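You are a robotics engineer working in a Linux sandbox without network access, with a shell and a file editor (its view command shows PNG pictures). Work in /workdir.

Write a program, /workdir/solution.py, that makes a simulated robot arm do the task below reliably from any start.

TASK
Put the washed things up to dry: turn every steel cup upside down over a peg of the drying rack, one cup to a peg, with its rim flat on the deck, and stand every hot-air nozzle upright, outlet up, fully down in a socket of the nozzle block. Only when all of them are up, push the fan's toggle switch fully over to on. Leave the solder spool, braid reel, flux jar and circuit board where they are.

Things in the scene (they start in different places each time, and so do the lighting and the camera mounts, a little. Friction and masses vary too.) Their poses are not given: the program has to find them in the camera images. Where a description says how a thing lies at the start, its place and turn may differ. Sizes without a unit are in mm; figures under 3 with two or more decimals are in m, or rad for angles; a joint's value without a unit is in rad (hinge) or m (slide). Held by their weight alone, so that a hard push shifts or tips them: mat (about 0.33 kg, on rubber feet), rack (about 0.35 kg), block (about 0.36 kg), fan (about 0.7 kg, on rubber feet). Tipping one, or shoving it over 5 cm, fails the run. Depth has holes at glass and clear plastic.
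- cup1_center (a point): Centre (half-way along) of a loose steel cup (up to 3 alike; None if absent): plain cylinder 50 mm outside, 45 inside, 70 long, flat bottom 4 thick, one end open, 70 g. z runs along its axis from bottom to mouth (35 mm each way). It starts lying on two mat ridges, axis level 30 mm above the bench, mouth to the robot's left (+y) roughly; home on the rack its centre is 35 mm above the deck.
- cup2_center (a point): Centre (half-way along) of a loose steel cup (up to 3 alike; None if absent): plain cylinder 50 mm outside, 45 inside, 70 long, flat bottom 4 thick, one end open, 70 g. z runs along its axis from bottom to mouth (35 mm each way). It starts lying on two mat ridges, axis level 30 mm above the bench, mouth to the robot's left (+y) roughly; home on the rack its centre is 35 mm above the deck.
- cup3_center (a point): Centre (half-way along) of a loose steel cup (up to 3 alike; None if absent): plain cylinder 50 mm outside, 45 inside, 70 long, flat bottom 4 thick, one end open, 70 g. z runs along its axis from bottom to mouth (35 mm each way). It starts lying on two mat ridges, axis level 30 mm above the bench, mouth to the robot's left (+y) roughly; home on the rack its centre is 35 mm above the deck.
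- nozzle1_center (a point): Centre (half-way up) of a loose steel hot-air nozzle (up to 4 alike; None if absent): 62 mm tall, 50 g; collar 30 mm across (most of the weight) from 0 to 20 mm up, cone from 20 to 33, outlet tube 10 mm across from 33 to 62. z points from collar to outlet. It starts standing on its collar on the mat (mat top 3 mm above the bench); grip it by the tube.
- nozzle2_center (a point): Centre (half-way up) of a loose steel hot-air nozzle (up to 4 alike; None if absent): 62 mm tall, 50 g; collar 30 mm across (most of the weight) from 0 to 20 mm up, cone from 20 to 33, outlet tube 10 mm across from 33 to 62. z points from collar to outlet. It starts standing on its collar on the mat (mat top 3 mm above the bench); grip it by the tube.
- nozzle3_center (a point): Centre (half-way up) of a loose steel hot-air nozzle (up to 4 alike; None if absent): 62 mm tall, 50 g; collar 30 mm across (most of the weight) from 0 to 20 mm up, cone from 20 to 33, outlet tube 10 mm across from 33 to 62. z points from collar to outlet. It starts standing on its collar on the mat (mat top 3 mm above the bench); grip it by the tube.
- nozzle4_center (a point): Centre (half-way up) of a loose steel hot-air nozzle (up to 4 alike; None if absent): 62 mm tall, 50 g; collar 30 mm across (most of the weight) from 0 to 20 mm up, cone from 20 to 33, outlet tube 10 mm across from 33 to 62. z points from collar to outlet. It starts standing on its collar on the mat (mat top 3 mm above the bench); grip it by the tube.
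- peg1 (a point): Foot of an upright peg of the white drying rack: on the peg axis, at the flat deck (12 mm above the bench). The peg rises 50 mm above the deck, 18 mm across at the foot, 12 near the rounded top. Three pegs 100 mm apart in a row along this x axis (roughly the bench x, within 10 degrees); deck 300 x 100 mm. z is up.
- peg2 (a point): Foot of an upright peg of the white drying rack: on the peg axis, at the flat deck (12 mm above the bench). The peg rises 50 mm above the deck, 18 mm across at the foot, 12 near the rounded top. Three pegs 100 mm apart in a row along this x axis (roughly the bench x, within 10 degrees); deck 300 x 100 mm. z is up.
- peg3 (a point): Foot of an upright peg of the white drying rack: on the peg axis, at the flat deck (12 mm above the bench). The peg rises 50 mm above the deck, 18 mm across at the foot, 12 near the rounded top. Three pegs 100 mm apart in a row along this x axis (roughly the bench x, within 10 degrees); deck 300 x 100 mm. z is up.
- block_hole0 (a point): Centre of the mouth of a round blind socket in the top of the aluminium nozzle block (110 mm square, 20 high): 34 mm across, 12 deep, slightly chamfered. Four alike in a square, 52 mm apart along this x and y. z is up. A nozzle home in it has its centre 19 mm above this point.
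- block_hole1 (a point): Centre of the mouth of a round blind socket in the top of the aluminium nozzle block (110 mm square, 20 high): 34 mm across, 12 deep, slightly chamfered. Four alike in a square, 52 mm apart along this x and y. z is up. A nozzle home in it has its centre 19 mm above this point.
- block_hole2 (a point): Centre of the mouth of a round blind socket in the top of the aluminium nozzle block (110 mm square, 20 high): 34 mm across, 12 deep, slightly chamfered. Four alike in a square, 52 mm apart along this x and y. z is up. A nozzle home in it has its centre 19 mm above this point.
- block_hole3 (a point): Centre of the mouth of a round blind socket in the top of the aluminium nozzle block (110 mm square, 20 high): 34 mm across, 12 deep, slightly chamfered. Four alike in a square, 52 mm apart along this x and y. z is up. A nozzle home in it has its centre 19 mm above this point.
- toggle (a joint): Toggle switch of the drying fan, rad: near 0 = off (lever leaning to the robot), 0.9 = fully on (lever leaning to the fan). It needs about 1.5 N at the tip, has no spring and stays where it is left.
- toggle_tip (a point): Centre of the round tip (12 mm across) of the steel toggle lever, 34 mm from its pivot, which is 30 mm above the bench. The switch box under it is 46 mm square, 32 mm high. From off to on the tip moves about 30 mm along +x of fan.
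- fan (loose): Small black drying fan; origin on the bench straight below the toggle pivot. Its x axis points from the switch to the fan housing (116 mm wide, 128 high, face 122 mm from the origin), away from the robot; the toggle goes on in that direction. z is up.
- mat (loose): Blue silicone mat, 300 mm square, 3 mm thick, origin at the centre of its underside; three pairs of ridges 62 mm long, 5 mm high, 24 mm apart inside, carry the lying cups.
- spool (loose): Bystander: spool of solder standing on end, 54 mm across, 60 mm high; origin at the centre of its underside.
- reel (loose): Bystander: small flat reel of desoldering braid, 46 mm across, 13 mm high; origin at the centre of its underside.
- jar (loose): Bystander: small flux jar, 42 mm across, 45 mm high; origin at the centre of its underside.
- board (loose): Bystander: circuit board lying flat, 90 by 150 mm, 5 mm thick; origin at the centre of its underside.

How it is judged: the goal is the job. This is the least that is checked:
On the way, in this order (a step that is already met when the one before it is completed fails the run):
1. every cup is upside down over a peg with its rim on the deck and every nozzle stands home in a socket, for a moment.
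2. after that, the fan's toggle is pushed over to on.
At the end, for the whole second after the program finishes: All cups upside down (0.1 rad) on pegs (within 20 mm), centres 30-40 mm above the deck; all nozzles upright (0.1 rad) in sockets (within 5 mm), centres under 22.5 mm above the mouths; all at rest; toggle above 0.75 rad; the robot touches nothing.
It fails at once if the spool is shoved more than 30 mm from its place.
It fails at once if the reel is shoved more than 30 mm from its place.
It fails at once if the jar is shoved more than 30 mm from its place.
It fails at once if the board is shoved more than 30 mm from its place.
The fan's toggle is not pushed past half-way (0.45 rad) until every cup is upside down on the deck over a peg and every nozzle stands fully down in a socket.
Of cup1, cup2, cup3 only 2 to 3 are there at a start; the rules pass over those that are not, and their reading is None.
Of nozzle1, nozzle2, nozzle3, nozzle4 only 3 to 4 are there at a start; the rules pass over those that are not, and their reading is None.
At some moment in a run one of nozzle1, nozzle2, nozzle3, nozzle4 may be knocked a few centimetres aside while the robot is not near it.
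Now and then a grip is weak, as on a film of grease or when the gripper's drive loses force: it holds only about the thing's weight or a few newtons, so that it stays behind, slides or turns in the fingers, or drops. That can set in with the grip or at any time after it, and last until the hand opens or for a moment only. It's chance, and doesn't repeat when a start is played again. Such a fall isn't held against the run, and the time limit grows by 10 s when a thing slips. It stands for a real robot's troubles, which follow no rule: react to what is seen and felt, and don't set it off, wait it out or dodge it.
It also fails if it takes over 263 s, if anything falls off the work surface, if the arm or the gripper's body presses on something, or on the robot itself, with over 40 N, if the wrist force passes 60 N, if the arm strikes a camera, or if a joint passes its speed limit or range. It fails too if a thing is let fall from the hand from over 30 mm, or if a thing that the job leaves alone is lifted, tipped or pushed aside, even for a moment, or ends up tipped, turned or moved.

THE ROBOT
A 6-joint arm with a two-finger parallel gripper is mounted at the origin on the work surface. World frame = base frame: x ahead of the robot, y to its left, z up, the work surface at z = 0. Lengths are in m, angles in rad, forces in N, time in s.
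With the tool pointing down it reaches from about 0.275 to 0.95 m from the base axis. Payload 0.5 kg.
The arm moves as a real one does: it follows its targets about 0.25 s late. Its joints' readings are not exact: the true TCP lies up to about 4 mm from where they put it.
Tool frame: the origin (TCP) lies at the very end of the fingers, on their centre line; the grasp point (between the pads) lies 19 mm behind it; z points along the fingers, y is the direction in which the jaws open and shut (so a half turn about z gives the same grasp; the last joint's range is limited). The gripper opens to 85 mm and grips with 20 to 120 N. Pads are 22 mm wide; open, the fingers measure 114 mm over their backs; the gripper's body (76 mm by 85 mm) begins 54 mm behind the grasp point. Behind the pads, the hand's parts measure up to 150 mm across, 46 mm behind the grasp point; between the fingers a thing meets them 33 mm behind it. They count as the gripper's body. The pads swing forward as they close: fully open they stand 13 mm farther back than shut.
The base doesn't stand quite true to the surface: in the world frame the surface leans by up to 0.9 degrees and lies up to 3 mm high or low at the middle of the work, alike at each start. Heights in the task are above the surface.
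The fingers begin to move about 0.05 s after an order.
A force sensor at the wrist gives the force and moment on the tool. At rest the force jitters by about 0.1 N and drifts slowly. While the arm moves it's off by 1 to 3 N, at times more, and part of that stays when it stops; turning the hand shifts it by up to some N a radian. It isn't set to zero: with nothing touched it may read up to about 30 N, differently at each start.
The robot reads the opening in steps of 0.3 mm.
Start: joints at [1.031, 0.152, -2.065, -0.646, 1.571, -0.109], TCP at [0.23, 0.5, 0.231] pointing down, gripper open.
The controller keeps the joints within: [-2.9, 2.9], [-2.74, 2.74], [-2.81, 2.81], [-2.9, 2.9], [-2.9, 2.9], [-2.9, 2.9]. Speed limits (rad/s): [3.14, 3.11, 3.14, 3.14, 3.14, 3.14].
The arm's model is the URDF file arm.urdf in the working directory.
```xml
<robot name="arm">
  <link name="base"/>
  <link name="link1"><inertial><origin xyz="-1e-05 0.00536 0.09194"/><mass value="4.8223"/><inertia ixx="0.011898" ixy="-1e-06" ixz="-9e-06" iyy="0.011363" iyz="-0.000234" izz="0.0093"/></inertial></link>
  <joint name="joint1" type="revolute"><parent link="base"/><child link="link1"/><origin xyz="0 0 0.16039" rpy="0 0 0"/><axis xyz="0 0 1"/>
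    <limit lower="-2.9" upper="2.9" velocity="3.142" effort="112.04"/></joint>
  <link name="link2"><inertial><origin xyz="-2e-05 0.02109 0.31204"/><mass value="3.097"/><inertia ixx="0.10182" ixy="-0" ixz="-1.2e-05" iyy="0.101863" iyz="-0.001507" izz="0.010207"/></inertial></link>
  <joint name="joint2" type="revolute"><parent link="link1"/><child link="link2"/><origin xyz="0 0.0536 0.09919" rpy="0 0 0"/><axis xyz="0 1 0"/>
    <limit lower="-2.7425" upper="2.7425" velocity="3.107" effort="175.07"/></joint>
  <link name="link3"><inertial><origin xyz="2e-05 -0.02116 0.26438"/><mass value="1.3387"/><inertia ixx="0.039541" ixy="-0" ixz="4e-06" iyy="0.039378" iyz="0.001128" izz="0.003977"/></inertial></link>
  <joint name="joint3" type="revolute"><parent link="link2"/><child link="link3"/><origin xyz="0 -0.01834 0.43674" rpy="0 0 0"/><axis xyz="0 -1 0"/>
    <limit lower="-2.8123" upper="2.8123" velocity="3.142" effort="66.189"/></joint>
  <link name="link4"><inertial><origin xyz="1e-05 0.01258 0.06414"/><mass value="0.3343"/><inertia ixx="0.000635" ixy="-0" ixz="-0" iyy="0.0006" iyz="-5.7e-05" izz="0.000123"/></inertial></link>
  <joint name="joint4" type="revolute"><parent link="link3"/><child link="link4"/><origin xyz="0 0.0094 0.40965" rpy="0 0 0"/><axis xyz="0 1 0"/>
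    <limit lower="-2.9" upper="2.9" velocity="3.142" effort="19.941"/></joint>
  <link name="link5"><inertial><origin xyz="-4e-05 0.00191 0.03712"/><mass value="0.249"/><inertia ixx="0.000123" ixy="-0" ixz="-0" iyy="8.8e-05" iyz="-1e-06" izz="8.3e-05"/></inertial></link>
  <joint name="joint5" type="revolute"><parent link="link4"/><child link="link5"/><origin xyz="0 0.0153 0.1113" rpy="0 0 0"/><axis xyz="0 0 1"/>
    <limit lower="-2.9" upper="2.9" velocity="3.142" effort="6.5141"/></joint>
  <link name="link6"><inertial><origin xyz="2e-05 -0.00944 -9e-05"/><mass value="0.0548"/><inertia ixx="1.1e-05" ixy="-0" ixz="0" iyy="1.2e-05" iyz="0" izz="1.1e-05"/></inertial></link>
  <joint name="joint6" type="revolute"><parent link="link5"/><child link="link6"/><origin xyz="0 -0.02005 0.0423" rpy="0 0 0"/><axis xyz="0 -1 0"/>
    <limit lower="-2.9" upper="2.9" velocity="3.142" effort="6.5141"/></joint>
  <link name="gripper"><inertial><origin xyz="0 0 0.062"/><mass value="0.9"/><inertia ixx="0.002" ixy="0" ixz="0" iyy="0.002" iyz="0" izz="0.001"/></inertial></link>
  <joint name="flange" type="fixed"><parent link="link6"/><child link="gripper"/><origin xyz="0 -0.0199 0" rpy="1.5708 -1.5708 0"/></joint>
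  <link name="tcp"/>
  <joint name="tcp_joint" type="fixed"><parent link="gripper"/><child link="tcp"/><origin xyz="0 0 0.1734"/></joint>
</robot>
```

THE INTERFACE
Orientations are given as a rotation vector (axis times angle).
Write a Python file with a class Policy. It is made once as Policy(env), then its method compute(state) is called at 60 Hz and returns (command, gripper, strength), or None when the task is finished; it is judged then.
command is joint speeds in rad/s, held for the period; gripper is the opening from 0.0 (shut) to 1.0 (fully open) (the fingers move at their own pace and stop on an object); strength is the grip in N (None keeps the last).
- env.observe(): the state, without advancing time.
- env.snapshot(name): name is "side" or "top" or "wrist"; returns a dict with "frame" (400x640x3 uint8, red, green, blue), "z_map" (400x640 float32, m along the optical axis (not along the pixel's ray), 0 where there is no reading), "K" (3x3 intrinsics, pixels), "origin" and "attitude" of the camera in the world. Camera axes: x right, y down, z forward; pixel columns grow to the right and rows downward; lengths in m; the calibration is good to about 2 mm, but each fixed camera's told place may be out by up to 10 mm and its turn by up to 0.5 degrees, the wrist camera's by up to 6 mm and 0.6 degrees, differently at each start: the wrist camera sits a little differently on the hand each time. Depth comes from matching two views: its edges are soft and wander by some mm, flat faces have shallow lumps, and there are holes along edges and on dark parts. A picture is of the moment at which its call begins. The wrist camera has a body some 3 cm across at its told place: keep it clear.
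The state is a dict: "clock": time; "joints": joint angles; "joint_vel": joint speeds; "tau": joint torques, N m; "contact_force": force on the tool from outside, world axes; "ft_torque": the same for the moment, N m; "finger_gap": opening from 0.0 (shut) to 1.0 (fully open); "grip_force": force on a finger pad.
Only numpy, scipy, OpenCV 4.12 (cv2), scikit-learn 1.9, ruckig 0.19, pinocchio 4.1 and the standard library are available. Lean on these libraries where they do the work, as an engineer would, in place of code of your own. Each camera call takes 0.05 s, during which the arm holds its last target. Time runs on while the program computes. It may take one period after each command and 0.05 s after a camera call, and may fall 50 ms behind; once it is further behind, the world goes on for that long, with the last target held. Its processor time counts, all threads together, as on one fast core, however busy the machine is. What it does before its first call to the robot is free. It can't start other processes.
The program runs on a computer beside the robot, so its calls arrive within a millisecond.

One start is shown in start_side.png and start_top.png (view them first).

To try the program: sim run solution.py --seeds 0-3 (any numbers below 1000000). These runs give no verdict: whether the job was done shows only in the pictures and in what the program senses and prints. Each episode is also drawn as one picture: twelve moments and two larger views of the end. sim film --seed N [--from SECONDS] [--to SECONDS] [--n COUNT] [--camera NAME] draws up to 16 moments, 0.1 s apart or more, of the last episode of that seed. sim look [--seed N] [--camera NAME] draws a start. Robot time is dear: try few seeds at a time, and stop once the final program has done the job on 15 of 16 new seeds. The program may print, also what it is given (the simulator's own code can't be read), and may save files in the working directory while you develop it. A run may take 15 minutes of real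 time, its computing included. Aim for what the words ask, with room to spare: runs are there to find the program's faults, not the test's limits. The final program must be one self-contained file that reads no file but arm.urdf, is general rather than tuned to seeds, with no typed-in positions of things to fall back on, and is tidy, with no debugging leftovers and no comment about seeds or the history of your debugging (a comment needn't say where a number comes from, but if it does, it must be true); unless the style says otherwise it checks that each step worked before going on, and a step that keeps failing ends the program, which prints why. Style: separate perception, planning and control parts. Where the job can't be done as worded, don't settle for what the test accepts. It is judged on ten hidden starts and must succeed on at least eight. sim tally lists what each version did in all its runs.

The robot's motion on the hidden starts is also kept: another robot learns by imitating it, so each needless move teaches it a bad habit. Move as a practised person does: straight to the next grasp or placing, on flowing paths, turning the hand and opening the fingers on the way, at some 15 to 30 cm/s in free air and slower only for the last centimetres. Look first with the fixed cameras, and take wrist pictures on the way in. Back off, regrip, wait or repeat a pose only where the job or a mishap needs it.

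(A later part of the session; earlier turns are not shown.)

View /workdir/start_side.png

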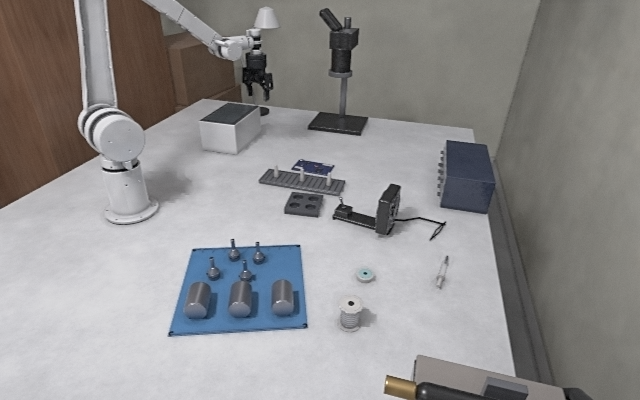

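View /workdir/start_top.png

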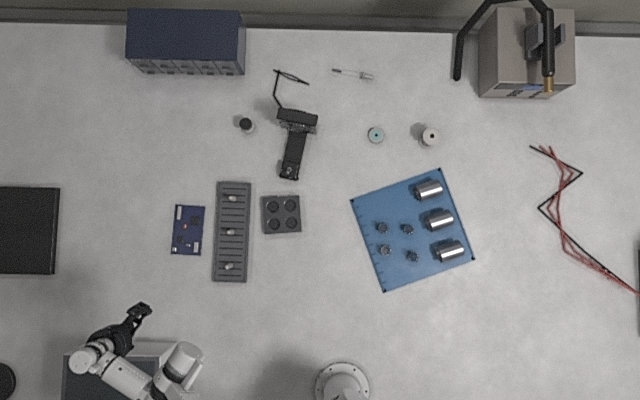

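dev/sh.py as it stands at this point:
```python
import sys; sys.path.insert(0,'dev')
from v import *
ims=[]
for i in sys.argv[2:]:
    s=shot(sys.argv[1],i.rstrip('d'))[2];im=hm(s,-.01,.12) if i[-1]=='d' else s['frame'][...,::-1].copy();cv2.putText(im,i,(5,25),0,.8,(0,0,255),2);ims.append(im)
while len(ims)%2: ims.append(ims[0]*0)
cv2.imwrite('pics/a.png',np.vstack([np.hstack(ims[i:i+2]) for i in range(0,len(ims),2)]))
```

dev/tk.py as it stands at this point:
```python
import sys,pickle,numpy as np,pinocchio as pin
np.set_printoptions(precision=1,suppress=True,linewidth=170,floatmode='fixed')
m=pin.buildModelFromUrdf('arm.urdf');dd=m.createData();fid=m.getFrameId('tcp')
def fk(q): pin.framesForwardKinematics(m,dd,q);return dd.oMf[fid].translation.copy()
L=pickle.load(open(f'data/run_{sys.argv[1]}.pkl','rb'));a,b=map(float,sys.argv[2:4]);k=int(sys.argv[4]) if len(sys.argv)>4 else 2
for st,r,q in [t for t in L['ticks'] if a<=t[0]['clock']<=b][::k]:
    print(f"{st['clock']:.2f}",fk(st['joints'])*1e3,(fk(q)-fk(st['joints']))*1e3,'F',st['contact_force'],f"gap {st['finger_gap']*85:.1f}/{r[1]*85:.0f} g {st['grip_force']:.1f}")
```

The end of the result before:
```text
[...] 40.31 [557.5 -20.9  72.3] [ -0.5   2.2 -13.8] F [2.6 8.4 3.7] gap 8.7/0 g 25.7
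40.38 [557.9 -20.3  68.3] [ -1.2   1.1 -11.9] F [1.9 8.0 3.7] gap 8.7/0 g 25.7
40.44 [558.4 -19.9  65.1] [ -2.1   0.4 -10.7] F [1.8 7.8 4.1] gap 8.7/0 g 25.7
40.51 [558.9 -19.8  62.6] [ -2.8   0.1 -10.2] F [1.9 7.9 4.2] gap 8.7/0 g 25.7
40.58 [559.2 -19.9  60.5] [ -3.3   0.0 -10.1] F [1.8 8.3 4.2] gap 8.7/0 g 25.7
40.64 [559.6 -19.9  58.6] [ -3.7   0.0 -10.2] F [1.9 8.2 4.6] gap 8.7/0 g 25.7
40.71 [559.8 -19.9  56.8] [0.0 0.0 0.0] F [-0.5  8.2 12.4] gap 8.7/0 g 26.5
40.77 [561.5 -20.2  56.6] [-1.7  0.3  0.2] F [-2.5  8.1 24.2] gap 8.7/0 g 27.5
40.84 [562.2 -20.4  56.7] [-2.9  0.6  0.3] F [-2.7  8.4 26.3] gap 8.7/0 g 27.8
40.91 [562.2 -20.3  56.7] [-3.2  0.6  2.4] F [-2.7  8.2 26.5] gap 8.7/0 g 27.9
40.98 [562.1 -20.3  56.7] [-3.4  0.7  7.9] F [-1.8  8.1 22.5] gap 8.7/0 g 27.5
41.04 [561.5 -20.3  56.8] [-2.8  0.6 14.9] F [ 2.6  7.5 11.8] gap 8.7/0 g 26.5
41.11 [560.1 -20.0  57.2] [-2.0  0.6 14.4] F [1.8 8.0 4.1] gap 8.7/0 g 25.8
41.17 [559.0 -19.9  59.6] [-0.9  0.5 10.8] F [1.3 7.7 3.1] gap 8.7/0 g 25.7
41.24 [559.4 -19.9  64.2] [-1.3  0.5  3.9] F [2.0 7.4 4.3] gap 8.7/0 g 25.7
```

```bash
cd /workdir; cat > dev/a6.py <<'E'
import pickle,numpy as np,cv2,sys,pinocchio as pin
from scipy.signal import lfilter,savgol_filter
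from scipy.optimize import least_squares
np.set_printoptions(precision=4,suppress=True,linewidth=170)
M=pin.buildModelFromUrdf('arm.urdf');dd=M.createData()
def load(run):
    L=pickle.load(open(f'data/run_{run}.pkl','rb'))['ticks']
    t=np.array([l[0]['clock'] for l in L]);q=np.array([l[0]['joints'] for l in L]);qt=np.array([l[2] for l in L]);v=np.array([l[0]['joint_vel'] for l in L]);tau=np.array([l[0]['tau'] for l in L])
    ti=np.r_[t[1:],t[-1]+1/60];tt=np.arange(0,t[-1],1/600)
    U=np.array([np.interp(tt,np.c_[ti-1/60+1e-6,ti].ravel(),np.c_[np.r_[q[0,j],qt[:-1,j]],qt[:,j]].ravel()) for j in range(6)]).T
    a=np.gradient(v,t,axis=0);fr=tau-np.array([pin.rnea(M,dd,q[i],v[i],a[i]).copy() for i in range(len(t))])
    return t,tt,q,v,U,fr,tau-np.array([pin.computeGeneralizedGravity(M,dd,q[i]).copy() for i in range(len(t))])
def mod(t,tt,u,x):
    y=u-u[0]
    for tau in x[1:]:
        a=np.exp(-1/600/max(tau,1e-4));y=lfilter([1-a],[1,-a],y)
    return np.interp(t-x[0],tt,y)+u[0]
if __name__=='__main__':
  for run in sys.argv[1:]:
    t,tt,q,v,U,fr,tg=load(run)
    im=np.zeros((1500,1800,3),np.uint8)
    for j in range(6):
        r=least_squares(lambda x:mod(t,tt,U[:,j],x)-q[:,j],[.1,.1,.03],loss='soft_l1',f_scale=.001);k=abs(v[:,j])>.03
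        print(j,r.x,r.fun.std(),np.linalg.lstsq(np.c_[np.sign(v[k,j]),v[k,j],np.ones(k.sum())],fr[k,j],rcond=None)[0])
        if j<4:
            e=mod(t,tt,U[:,j],[.075,.12,.055])-q[:,j];k=(t>16)&(t<33);X=(t[k]-16)/17*1800;y=180+370*j
            cv2.line(im,(0,y),(1800,y),(80,80,80))
            for s,c in ((e*2e4,(255,255,255)),(v[:,j]*250,(0,200,0)),(fr[:,j]*[20,15,25,100][j],(0,160,255))): cv2.polylines(im,[np.c_[X,y-s[k]].astype(np.int32)],False,c)
  cv2.imwrite('pics/b.png',im)
E
python dev/a6.py 4956_804 5154_611 5125_718; python dev/sh.py 5125_718 34 35 24 24d
```

View /workdir/pics/b.png

View /workdir/pics/a.png

```text
0 [0.1045 0.1193 0.0214] 0.0016025625624543863 [ 5.0688  3.7012 -0.089 ]
1 [ 0.1535  0.1004 -0.    ] 0.002377463818143601 [ 9.3818  5.0244 -0.071 ]
2 [0.1276 0.1276 0.0004] 0.0025039734540925084 [3.4061 2.1235 0.1893]
3 [0.0708 0.1163 0.0619] 0.001302699515438648 [ 0.8841  0.4135 -0.046 ]
4 [0.0569 0.1217 0.0657] 0.0007088166010464248 [ 0.3445  0.1345 -0.0069]
5 [0.0622 0.1191 0.0615] 0.0007058052543839109 [ 0.3157  0.0808 -0.0002]
0 [0.0988 0.1175 0.0282] 0.0015091120231976655 [ 5.1084  3.6704 -0.1359]
1 [0.1508 0.1012 0.0001] 0.002251164967153662 [ 9.4094  4.9515 -0.0087]
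2 [0.1091 0.1265 0.019 ] 0.002611121677875593 [3.4066 1.9567 0.1523]
3 [0.0649 0.1047 0.0775] 0.0015137254403125584 [ 0.8953  0.3961 -0.0352]
4 [0.0707 0.1313 0.0417] 0.0007013587329703395 [ 0.3371  0.1444 -0.0029]
5 [0.0595 0.1156 0.0679] 0.000788903273798354 [ 0.3158  0.0808 -0.0005]
0 [0.0913 0.1158 0.0373] 0.0014035608035941987 [ 5.0028  3.8164 -0.0726]
1 [0.1502 0.1015 0.0001] 0.0023434338472324147 [9.5794 4.4133 0.0237]
2 [0.1042 0.1228 0.0272] 0.002651225950755551 [3.4799 1.6999 0.1962]
3 [0.0763 0.1216 0.0515] 0.0017259537472431228 [ 0.877   0.4337 -0.0276]
4 [0.082  0.1372 0.0257] 0.0007688836185571123 [ 0.3298  0.1527 -0.0009]
5 [0.058  0.1132 0.0712] 0.0007968857369951483 [ 0.3156  0.0809 -0.0002]
```

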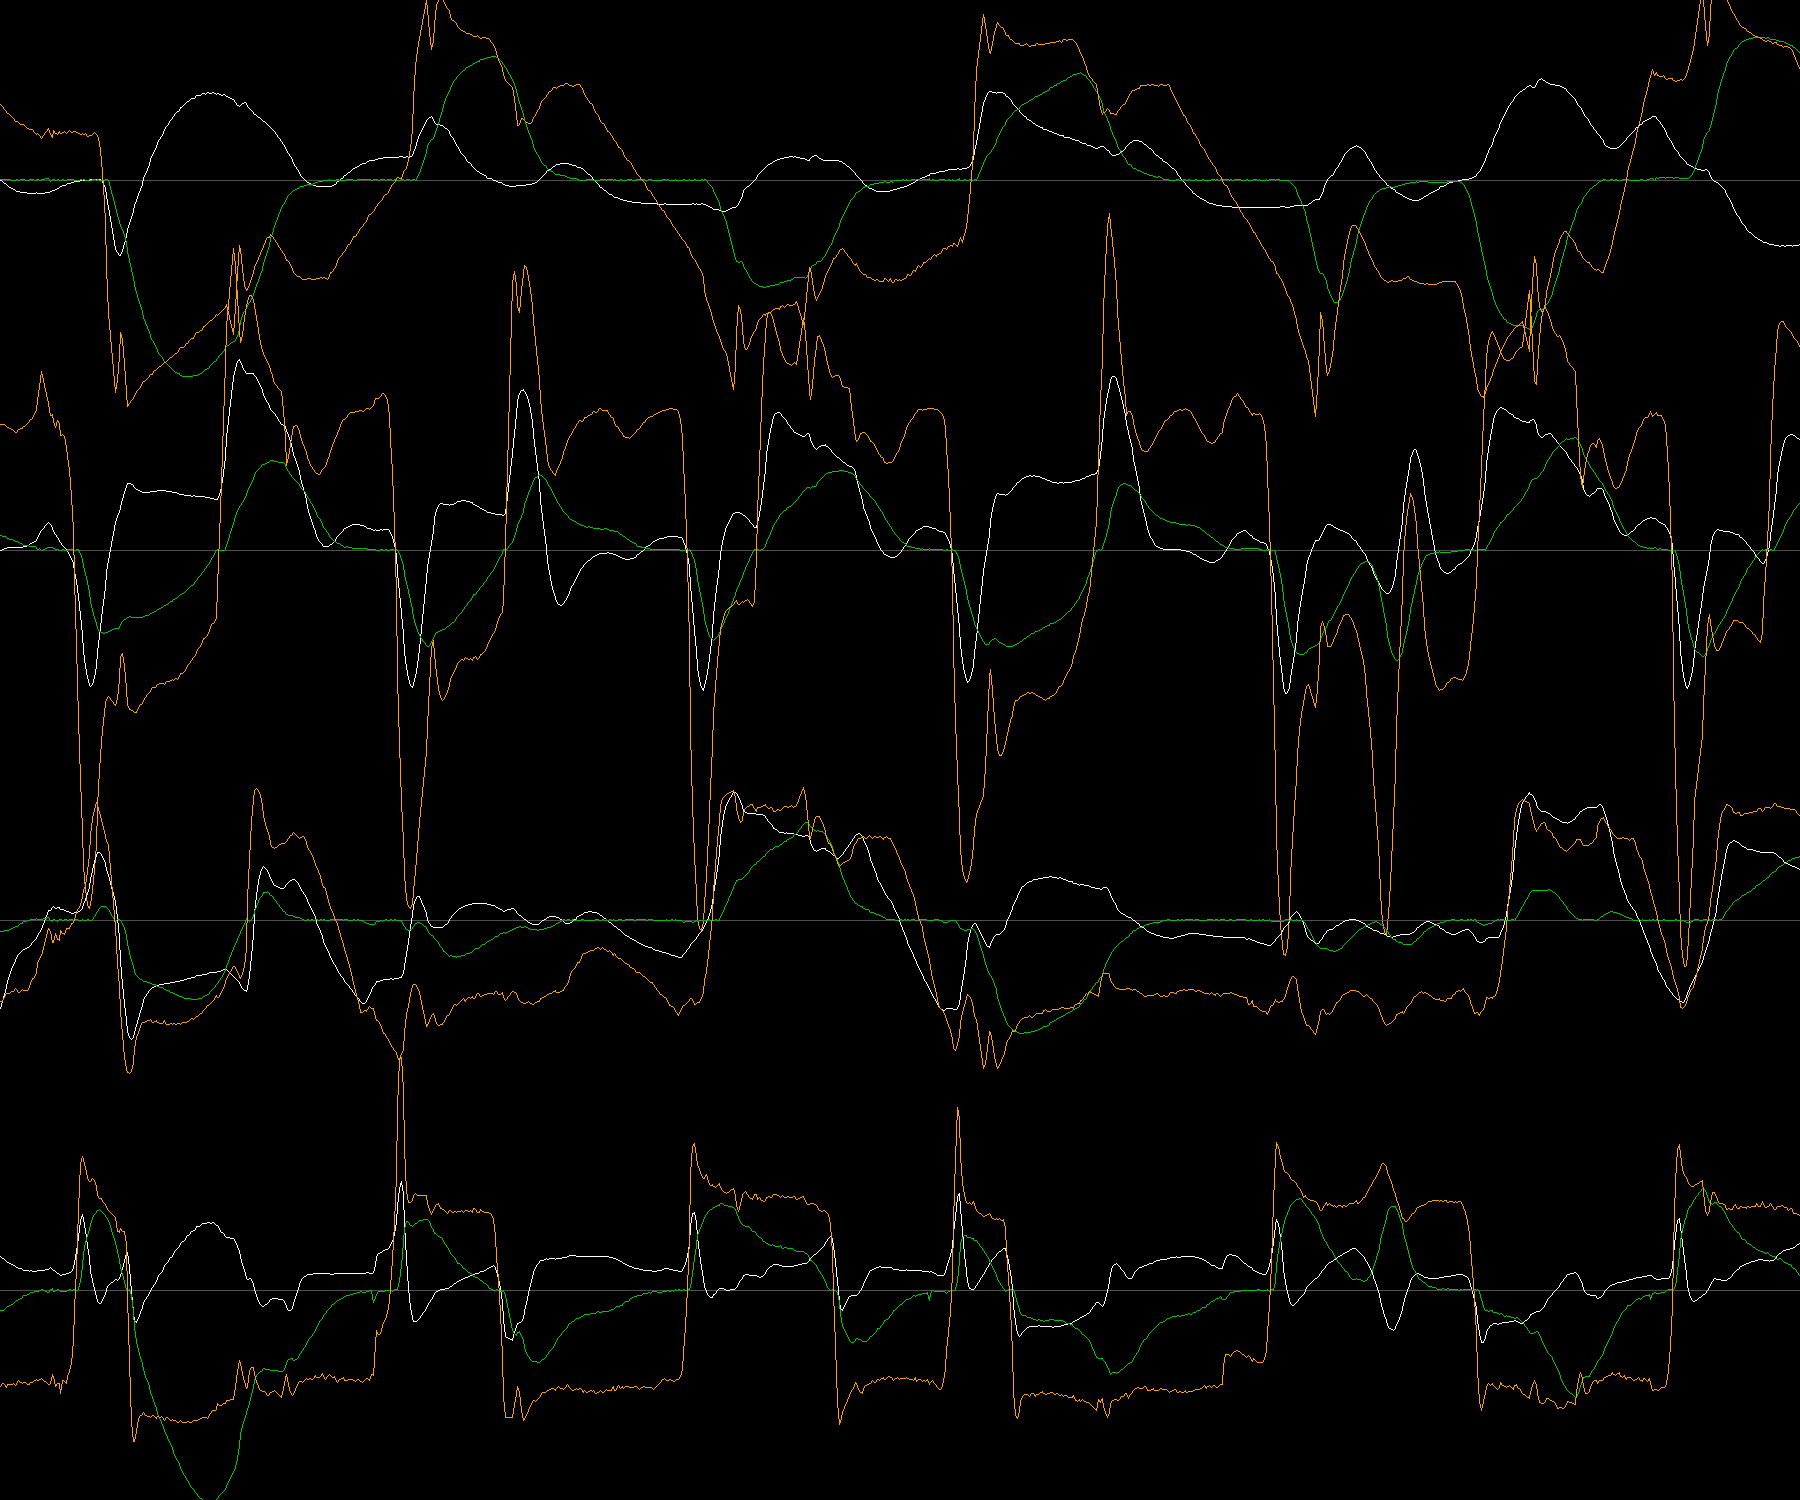

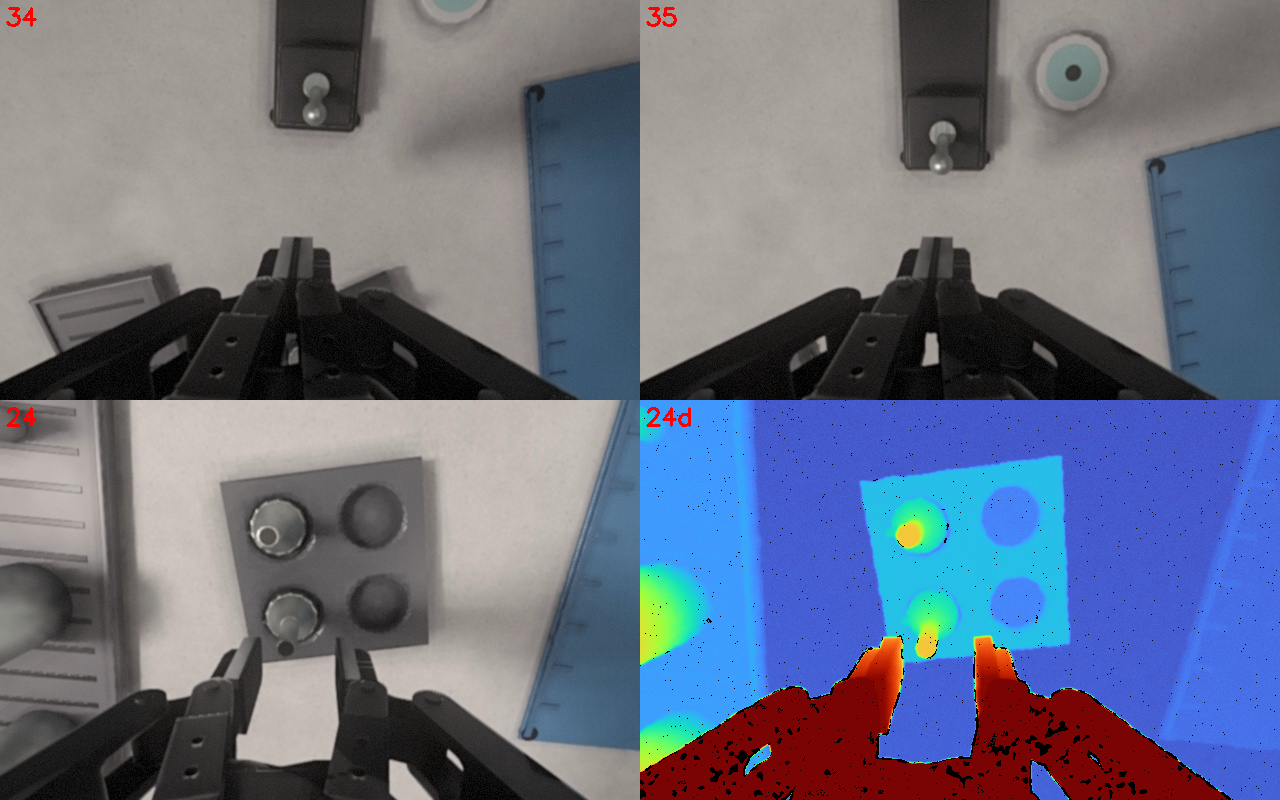

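```bash
cd /workdir; cat > dev/a7.py <<'E'
exec(open('dev/a6.py').read().split("if __name__")[0])
for run in sys.argv[1:]:
  t,tt,q,v,U,fr,tg=load(run);print(run)
  for j in range(5):
    def reg(x,full=False):
        m=mod(t,tt,U[:,j],x[:3]);e=m-q[:,j];dm=(mod(t+.002,tt,U[:,j],x[:3])-mod(t-.002,tt,U[:,j],x[:3]))/.004
        I=np.r_[0,np.cumsum((e[1:]+e[:-1])/2*np.diff(t))]
        A=np.c_[e,I,dm,v[:,j],np.ones(len(t))];b=tg[:,j]
        hp=lambda z:z-lfilter([.01],[1,-.99],z,axis=0)
        A=hp(A[:,:4]);b=hp(b);c=np.linalg.lstsq(A,b,rcond=None)[0]
        return c if full else A@c-b
    r=least_squares(reg,[.06,.11,.06]);print(j,r.x,reg(r.x,True),r.fun.std())
E
python dev/a7.py 4956_804 5125_718
```

```text
4956_804
0 [0.0467 0.0991 0.0991] [1106.2737  654.81     74.6984  -66.0939] 2.472162167204004
1 [ 0.0687 -0.0019 -0.0026] [ 887.6358  123.5727   -7.2872 -112.0308] 4.319393842953595
2 [0.0496 0.0944 0.0948] [724.7618 147.1907  19.5227 -18.304 ] 1.5974418230111198
3 [0.0379 0.0861 0.0861] [191.6138  15.5435   0.5017  -3.7096] 0.475265501332247
4 [0.0137 0.0949 0.0965] [179.881   -5.9863  -6.6082   0.2893] 0.1731566902851774
5125_718
0 [0.0486 0.0976 0.0976] [1387.6802 1565.3846  102.1837  -97.0113] 2.069920035095785
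1 [ 0.0758  0.119  -0.0069] [1217.3855  205.0416   67.3923  -98.892 ] 4.653029158867282
2 [0.0397 0.0993 0.0989] [647.3762 237.5843  19.7815 -17.7451] 1.510733488410255
3 [0.0502 0.0899 0.0899] [258.9371  20.3721   1.4245  -2.6763] 0.4707193495811062
4 [0.0642 0.1153 0.0658] [175.3127 183.4348   1.36    -0.3913] 0.11567622758089262
```

```bash
cd /workdir; awk '$1>24 && $1<30' data/run_4831_650.txt; awk '$1>20 && $1<25' data/run_4956_804.txt;python dev/tk.py 4956_804 20.7 23.6 5;  awk '$1>53 && $1<56.5' data/run_4956_804.txt; python dev/tk.py 4956_804 53.4 55.4 5; head -8 data/run_5154_611.txt;  head -8 data/run_4956_804.txt
cat > dev/a8.py <<'E'
exec(open('dev/a6.py').read().split("if __name__")[0])
fid=M.getFrameId('tcp')
def fk(q): pin.framesForwardKinematics(M,dd,q);T=dd.oMf[fid];return T.translation+.035*T.rotation[:,2]
res={}
for run in sys.argv[1:]:
    t,tt,q,v,U,fr,tg=load(run);L=pickle.load(open(f'data/run_{run}.pkl','rb'))['ticks']
    qt=np.array([l[2] for l in L]);m=np.array([mod(t,tt,U[:,j],[.065,.12,.06]) for j in range(6)]).T
    P=np.array([fk(x) for x in q]);Pm=np.array([fk(x) for x in m]);Pt=np.array([fk(x) for x in qt])
    gap=np.array([l[0]['finger_gap'] for l in L])*85
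    ev=[i for i in range(1,len(t)) if P[i-1,2]>.024>=P[i,2] and 7<gap[i]<11 and P[i,1]>-.05 and gap[i-70]<11]
    for name,b,T in (('none',np.zeros(6),0),('q3',np.array([0,0,.005,0,0,0]),.13),('q3b',np.array([0,0,.005,0,0,0]),.22),('q13',np.array([.0015,0,.005,0,0,0]),.2),('q123',np.array([.0015,.001,.005,0,0,0]),.2),('model',None,0)):
        if b is None: d=np.array([fk(qt[i]+q[i]-m[i]) for i in range(len(t))])-Pt
        else: d=np.array([fk(qt[i]+np.clip(q[i]+T*v[i]-qt[i],-b,b)) for i in range(len(t))])-Pt
        df=np.array([mod(t,tt,np.interp(tt,t,d[:,k]),[.08,.12,.08]) for k in range(2)]).T
        res.setdefault(name,[]).extend([((P-Pm)[i,:2]-df[i])*1e3 for i in ev])
for k,r in res.items(): r=np.array(r);print(k,r.mean(0).round(2),r.std(0).round(2),r[:,0].round(1),r[:,1].round(1))
E
python dev/a8.py 4912_896 4956_804 5154_611 5125_718 4831_650
```

```text
 25.11 shot 17 top
 25.11 review (37ms) -> False
 25.23 route (0ms) 0.023937923545971913 0.0 -> len 0.335 top 0.162
 25.77 shot 18 wrist
 25.77 block (16ms) -> [482.2  47.    0.3] ax [0.014 0.001 1.   ]
 25.77 item (16ms) nozzle [510.1  71.5  38.9] ax [ 0.  0. -1.] -> None
 25.77 !! 25.8 s: the nozzle is not fully home
 26.14 route (0ms) 0.0 0.0 -> len 0.212 top 0.173
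 27.54 shot 19 wrist
 27.69 note_item (0ms) [364.7 388.4  48.7] ax [-0.02  -0.005 -1.   ] -> None
 27.69 is_home (0ms) [364.7 388.4  48.7] ax [-0.02  -0.005 -1.   ] -> True
 27.69 is_home (0ms) [364.7 388.4  48.7] ax [-0.02  -0.005 -1.   ] -> False
 27.69 route (0ms) 0.0 0.0 -> len 0.190 top 0.169
 29.02 shot 20 wrist
 29.18 note_item (0ms) [510.2  70.7  39.3] ax [ 0.012 -0.009 -1.   ] -> None
 29.18 is_home (0ms) [510.2  70.7  39.3] ax [ 0.012 -0.009 -1.   ] -> False
 29.18 is_home (0ms) [510.2  70.7  39.3] ax [ 0.012 -0.009 -1.   ] -> False
 29.18 is_home (0ms) [510.2  70.7  39.3] ax [ 0.012 -0.009 -1.   ] -> False
 29.18 is_home (0ms) [510.2  70.7  39.3] ax [ 0.012 -0.009 -1.   ] -> True
 29.18 grip (16ms) -> q [-0.59  0.62 -2.03 -1.08  1.57 -0.59] hold [0. 0. 7.] ax [0. 0. 1.]
 29.18 route (4ms) 0.0 0.035 -> len 0.524 top 0.134
 20.03 shot 14 wrist
 20.03 item (20ms) cup [ 527.5 -376.5   29.4] ax [0.161 0.987 0.   ] -> [ 529.3 -377.5   28.2] ax [0.149 0.989 0.   ]
 20.03 note_item (0ms) [ 529.3 -377.5   28.2] ax [0.149 0.989 0.   ] -> None
 21.10 route (8ms) 0.02 0.055 -> len 0.773 top 0.131
 21.77 shot 15 wrist
 21.77 item (4ms) cup [ 529.3 -377.5   28.2] ax [0.149 0.989 0.   ] -> None
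 23.00 !! 23.0 s: the grip on the cup does not hold
 23.02 grip (24ms) -> q [-0.89  0.84 -1.56 -0.23  2.12 -2.48] hold [10.6 -0.  -8.4] ax [ 0.707 -0.     0.707]
 23.02 route (0ms) 0.016358406793273945 0.035 -> len 0.001 top 0.016
 23.07 shot 16 wrist
 23.07 item (16ms) cup [ 529.3 -377.5   28.2] ax [0.149 0.989 0.   ] -> [ 528.9 -379.5   28.2] ax [0.146 0.989 0.   ]
 23.07 note_item (0ms) [ 528.9 -379.5   28.2] ax [0.146 0.989 0.   ] -> None
 23.65 route (9ms) 0.02 0.055 -> len 0.776 top 0.131
 24.08 shot 17 wrist
 24.08 held (18ms) [10.  -0.2 -7.1] ax [0.71  0.001 0.705] -> [10.  -0.4 -7.1] ax [0.71  0.001 0.705]
20.70 [ 529.5 -381.5   17.6] [-0.5  3.6 -2.8] F [ 1.5  5.7 -1.9] gap 75.0/75 g 0.0
20.78 [ 529.7 -381.8   17.3] [-0.9  3.9 -2.5] F [ 1.8  5.8 -1.7] gap 75.0/75 g 0.0
20.87 [ 530.0 -381.8   17.2] [-1.4  3.9 -2.5] F [ 1.6  5.9 -1.6] gap 75.0/0 g 0.0
20.95 [ 530.2 -381.2   17.0] [-1.8  3.4 -2.3] F [ 1.8  5.9 -1.5] gap 69.2/0 g 0.0
21.03 [ 529.8 -380.2   16.5] [-1.4  2.2 -1.7] F [ 1.7  6.1 -1.5] gap 57.3/0 g 0.0
21.12 [ 529.5 -379.6   16.1] [-1.0  1.5 -1.3] F [0.5 4.7 2.3] gap 49.2/0 g 46.6
21.20 [ 529.5 -379.7   16.1] [-1.0  1.5  2.1] F [0.5 4.9 1.9] gap 49.2/0 g 46.6
21.28 [ 529.5 -379.7   16.1] [-1.0  1.5 13.3] F [0.4 4.9 1.2] gap 49.2/0 g 46.5
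21.37 [ 529.3 -379.4   16.0] [-0.6  2.7 29.7] F [ 3.1  4.3 -1.1] gap 49.5/0 g 19.2
21.45 [ 527.7 -377.2   18.4] [ 1.9  8.0 42.1] F [ 1.7  6.2 -3.3] gap 49.5/0 g 9.8
21.53 [ 527.3 -375.6   28.5] [ 3.4 16.3 41.6] F [ 1.4  5.5 -3.9] gap 49.5/0 g 9.5
21.62 [ 528.9 -373.4   44.0] [ 2.4 19.9 30.2] F [ 1.4  3.4 -1.9] gap 49.5/0 g 9.5
21.70 [ 530.8 -368.1   58.4] [ 0.7 15.5 16.3] F [ 1.4  4.9 -1.3] gap 49.5/0 g 9.5
21.83 [ 532.2 -358.7   71.0] [-0.8  5.9  3.4] F [ 1.7  5.5 -1.4] gap 49.5/0 g 9.5
21.92 [ 532.1 -355.5   73.2] [-0.8  0.6 -3.4] F [ 2.3  6.2 -2.0] gap 49.5/0 g 9.5
22.00 [ 531.9 -354.2   73.3] [ -0.9  -5.6 -14.1] F [ 1.8  6.1 -1.9] gap 49.5/0 g 9.5
22.08 [ 531.7 -354.2   73.1] [ -1.1 -11.3 -26.3] F [ 2.0  5.9 -1.3] gap 49.5/0 g 9.5
22.17 [ 531.3 -354.4   68.5] [ -1.1 -15.8 -31.8] F [ 1.3  6.6 -1.3] gap 49.5/0 g 9.5
22.25 [ 531.6 -357.4   58.8] [ -1.6 -16.4 -30.0] F [ 2.1  6.1 -1.7] gap 49.5/0 g 9.5
22.33 [ 531.2 -362.5   47.6] [ -1.5 -14.2 -25.0] F [ 0.7  5.2 -2.2] gap 49.5/0 g 9.5
22.42 [ 530.6 -367.5   37.7] [ -1.0 -11.1 -19.2] F [ 1.8  5.5 -2.4] gap 49.5/0 g 9.5
22.50 [ 530.2 -371.9   30.0] [ -1.0  -8.3 -13.4] F [ 1.4  5.3 -2.7] gap 49.5/0 g 9.5
22.58 [ 529.9 -375.3   24.4] [-0.8 -5.3 -8.2] F [ 1.7  5.2 -2.6] gap 49.5/0 g 9.5
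22.67 [ 529.7 -377.9   20.7] [-0.5 -2.9 -4.6] F [ 1.8  6.1 -2.8] gap 49.5/0 g 9.5
22.75 [ 529.6 -379.5   18.7] [-0.3 -0.9 -2.6] F [ 1.4  5.5 -2.3] gap 49.5/0 g 9.5
22.83 [ 529.7 -380.5   17.9] [-0.3  0.8 -1.7] F [ 1.6  5.7 -2.1] gap 49.5/75 g 9.5
22.92 [ 529.9 -380.9   17.6] [-0.6  1.7 -1.5] F [ 1.6  5.7 -1.2] gap 60.2/75 g 0.0
23.00 [ 530.0 -381.0   17.6] [-0.8  2.2 -1.4] F [ 1.6  5.7 -1.3] gap 71.8/75 g 0.0
23.13 [ 530.3 -381.3   17.6] [-1.5  2.8 -1.6] F [ 1.2  5.7 -1.3] gap 75.0/75 g 0.0
23.22 [ 530.4 -381.4   17.6] [-2.2  1.5 -2.3] F [ 1.2  5.7 -1.4] gap 75.0/75 g 0.0
23.30 [ 530.5 -381.5   17.6] [-2.7  1.0 -2.8] F [ 1.7  5.5 -1.1] gap 75.0/75 g 0.0
23.38 [ 530.6 -381.2   17.2] [-3.0  0.4 -2.5] F [ 1.8  5.8 -1.1] gap 75.0/75 g 0.0
23.47 [ 529.5 -381.0   16.4] [-1.7 -0.0 -1.6] F [ 1.6  5.9 -1.6] gap 73.8/0 g 0.0
23.55 [ 528.6 -381.1   15.8] [-0.3  0.0 -1.1] F [ 1.8  6.0 -1.8] gap 62.1/0 g 0.0
 53.98 route (0ms) 0.02 0.035 -> len 0.506 top 0.112
 54.73 shot 41 wrist
 54.73 item (20ms) nozzle [ 346.5 -261.3   33.4] ax [ 0.  0. -1.] -> [ 346.8 -260.7   33.2] ax [ 0.  0. -1.]
 55.03 !! 55.0 s: the grip on the nozzle does not hold
 55.05 grip (24ms) -> q [-0.78  0.45 -2.48 -1.35  1.57 -0.78] hold [0. 0. 7.] ax [0. 0. 1.]
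 55.05 route (0ms) 0.0 0.035 -> len 0.061 top 0.084
 55.48 shot 42 wrist
 55.48 item (24ms) nozzle [ 346.5 -261.3   33.4] ax [ 0.  0. -1.] -> [ 346.7 -260.9   33.4] ax [ 0.  0. -1.]
 55.48 note_item (0ms) [ 346.7 -260.9   33.4] ax [ 0.  0. -1.] -> None
53.40 [ 345.5 -260.8   64.6] [  1.6  -1.3 -18.0] F [ 1.5  6.4 -1.6] gap 32.0/32 g 0.0
53.48 [ 345.5 -260.9   58.9] [  1.7  -1.0 -16.3] F [ 1.5  6.5 -1.2] gap 32.0/32 g 0.0
53.57 [ 345.9 -261.3   52.8] [  1.3  -0.4 -12.1] F [ 1.6  6.6 -1.4] gap 32.0/32 g 0.0
53.65 [ 346.3 -261.6   47.5] [ 0.7  0.3 -7.1] F [ 1.4  6.0 -1.3] gap 32.0/32 g 0.0
53.73 [ 346.5 -261.8   43.9] [ 0.3  0.7 -3.5] F [ 2.1  6.7 -1.6] gap 32.0/32 g 0.0
53.82 [ 346.6 -262.0   42.1] [-0.0  1.0 -1.7] F [ 2.2  6.2 -1.2] gap 32.0/0 g 0.0
53.90 [ 346.9 -262.2   41.7] [-0.4  1.4 -1.3] F [ 2.0  6.2 -1.3] gap 21.3/0 g 0.0
53.98 [ 347.1 -262.4   41.7] [-0.9  1.8 -1.3] F [1.8 7.9 2.2] gap 9.1/0 g 19.5
54.07 [ 347.2 -262.5   41.7] [-1.0  1.9  0.7] F [1.4 7.9 0.9] gap 8.7/0 g 26.1
54.15 [ 347.3 -262.6   41.7] [-1.0  2.0  9.3] F [1.2 7.7 0.6] gap 8.7/0 g 26.1
54.23 [ 347.2 -262.5   41.7] [-0.8  2.2 22.0] F [ 2.2  6.4 -1.5] gap 9.4/0 g 12.3
54.32 [ 346.2 -261.5   43.8] [ 3.5  6.7 31.0] F [ 1.5  5.8 -2.7] gap 9.7/0 g 1.9
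54.40 [ 346.4 -261.2   52.1] [ 8.0 14.5 29.4] F [ 1.5  5.3 -1.7] gap 9.7/0 g 1.1
54.48 [ 348.3 -259.1   62.8] [ 9.0 17.5 21.6] F [ 0.9  5.9 -1.0] gap 9.7/0 g 0.5
54.57 [ 351.6 -254.7   72.2] [ 5.9 13.3 12.3] F [ 2.8  5.9 -1.2] gap 1.6/0 g 0.0
54.65 [ 354.7 -249.6   78.7] [2.3 7.4 5.4] F [ 1.9  5.8 -1.8] gap 0.0/0 g 0.0
54.73 [ 356.6 -246.1   82.0] [0.4 3.9 2.1] F [ 1.8  5.7 -1.6] gap 0.0/32 g 0.0
54.87 [ 357.3 -243.8   83.3] [-0.3  1.6  0.7] F [ 1.7  5.9 -1.8] gap 3.6/32 g 0.0
54.95 [ 357.4 -243.3   83.6] [-0.4  1.1  0.5] F [ 1.8  6.4 -1.7] gap 15.9/32 g 0.0
55.03 [ 357.5 -243.1   83.9] [-0.5  0.9  0.2] F [ 1.8  6.2 -1.8] gap 28.1/32 g 0.0
55.12 [ 357.6 -243.0   84.2] [-1.0  0.0 -0.1] F [ 1.6  6.0 -1.9] gap 32.0/32 g 0.0
55.20 [ 357.7 -243.0   84.4] [-3.7 -4.7 -0.6] F [ 1.6  5.9 -1.7] gap 32.0/32 g 0.0
55.28 [ 357.7 -243.0   84.5] [ -7.7 -12.0  -2.1] F [ 1.5  6.0 -1.6] gap 32.0/32 g 0.0
55.37 [ 357.0 -244.1   84.5] [-10.3 -16.8  -6.5] F [ 1.9  6.7 -1.4] gap 32.0/32 g 0.0
  0.00 shot 0 top
  0.00 shot 1 wrist
  0.00 rack (2ms) -> None
  0.00 grip (36ms) -> q [-0.97  0.64 -1.92 -0.3   1.98 -2.69] hold [10.6  0.  -8.4] ax [0.707 0.    0.707]
  0.00 route (4ms) 0.0 0.035 -> len 0.892 top 0.231
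  2.94 shot 2 wrist
  2.94 rack (0ms) -> None
  3.04 shot 3 wrist
  0.00 shot 0 top
  0.00 shot 1 wrist
  0.00 rack (26ms) -> [502.3 282.   -0.5] ax [ 0.017 -0.001  1.   ]
  0.00 grip (46ms) -> q [-1.12  0.63 -1.97 -0.34  1.99 -2.68] hold [10.6  0.  -8.4] ax [ 0.707 -0.     0.707]
  0.00 route (4ms) 0.0 0.035 -> len 0.928 top 0.231
  3.07 shot 2 wrist
  3.07 block (0ms) -> None
  3.93 shot 3 wrist
none [ 1.39 -0.06] [0.76 0.33] [1.1 1.3 0.9 1.6 1.5 1.3 1.1 1.2 0.9 3.1 1.8 0.  1.  1.4 3.3 1.6 1.1 0.7] [ 0.3  0.3  0.2  0.3  0.4  0.2  0.2 -0.2 -0.2 -0.5 -0.4 -0.1 -0.1 -0.2 -0.3 -0.1  0.  -0.8]
q3 [ 0.13 -0.11] [0.65 0.21] [ 0.5  0.5  0.3 -1.  -1.  -0.6 -1.4  0.6  0.4  0.7  0.4  0.3  0.5  0.4  0.6  0.4  0.1  0.8] [ 0.1  0.1  0.1 -0.1  0.   0.  -0.1 -0.2 -0.2 -0.2 -0.2 -0.1 -0.1 -0.1 -0.1 -0.1 -0.  -0.8]
q3b [ 0.76 -0.08] [0.97 0.26] [ 0.5  0.5  0.4 -0.5  0.3  1.4 -0.5  2.8  1.8  0.7 -0.2  1.   1.9 -0.6  0.5  0.1  1.5  2.2] [ 0.1  0.1  0.1 -0.1  0.2  0.2  0.  -0.3 -0.3 -0.2 -0.1 -0.1 -0.1  0.  -0.1 -0.1  0.  -1. ]
q13 [ 0.69 -0.6 ] [0.85 0.33] [ 0.6  0.6  0.4 -0.4  0.2  1.  -0.6  2.6  1.5  0.6 -0.1  0.9  1.7 -0.5  0.5  0.2  1.3  2.1] [ 0.  -0.   0.1 -1.  -0.6 -0.6 -0.8 -0.8 -0.9 -0.8 -0.8 -0.8 -0.7 -0.7 -0.1 -0.8 -0.6 -0.8]
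q123 [ 0.61 -0.61] [0.78 0.32] [ 0.5  0.4  0.2 -0.4  0.2  0.9 -0.5  2.3  1.4  0.6 -0.1  0.9  1.6 -0.4  0.5  0.2  1.1  1.8] [-0.  -0.   0.  -1.  -0.6 -0.7 -0.8 -0.8 -0.9 -0.8 -0.8 -0.8 -0.7 -0.7 -0.1 -0.8 -0.6 -0.8]
model [ 0.41 -0.04] [1.08 0.29] [ 0.5  0.3 -0.  -0.6 -1.1 -0.7 -0.   0.  -0.5  2.4  2.  -0.1 -0.2  1.6  1.8  2.3 -0.7  0.2] [ 0.4  0.3  0.  -0.5 -0.5 -0.2 -0.2 -0.1 -0.1 -0.5 -0.1  0.1  0.4 -0.3 -0.1  0.2  0.   0.4]
```

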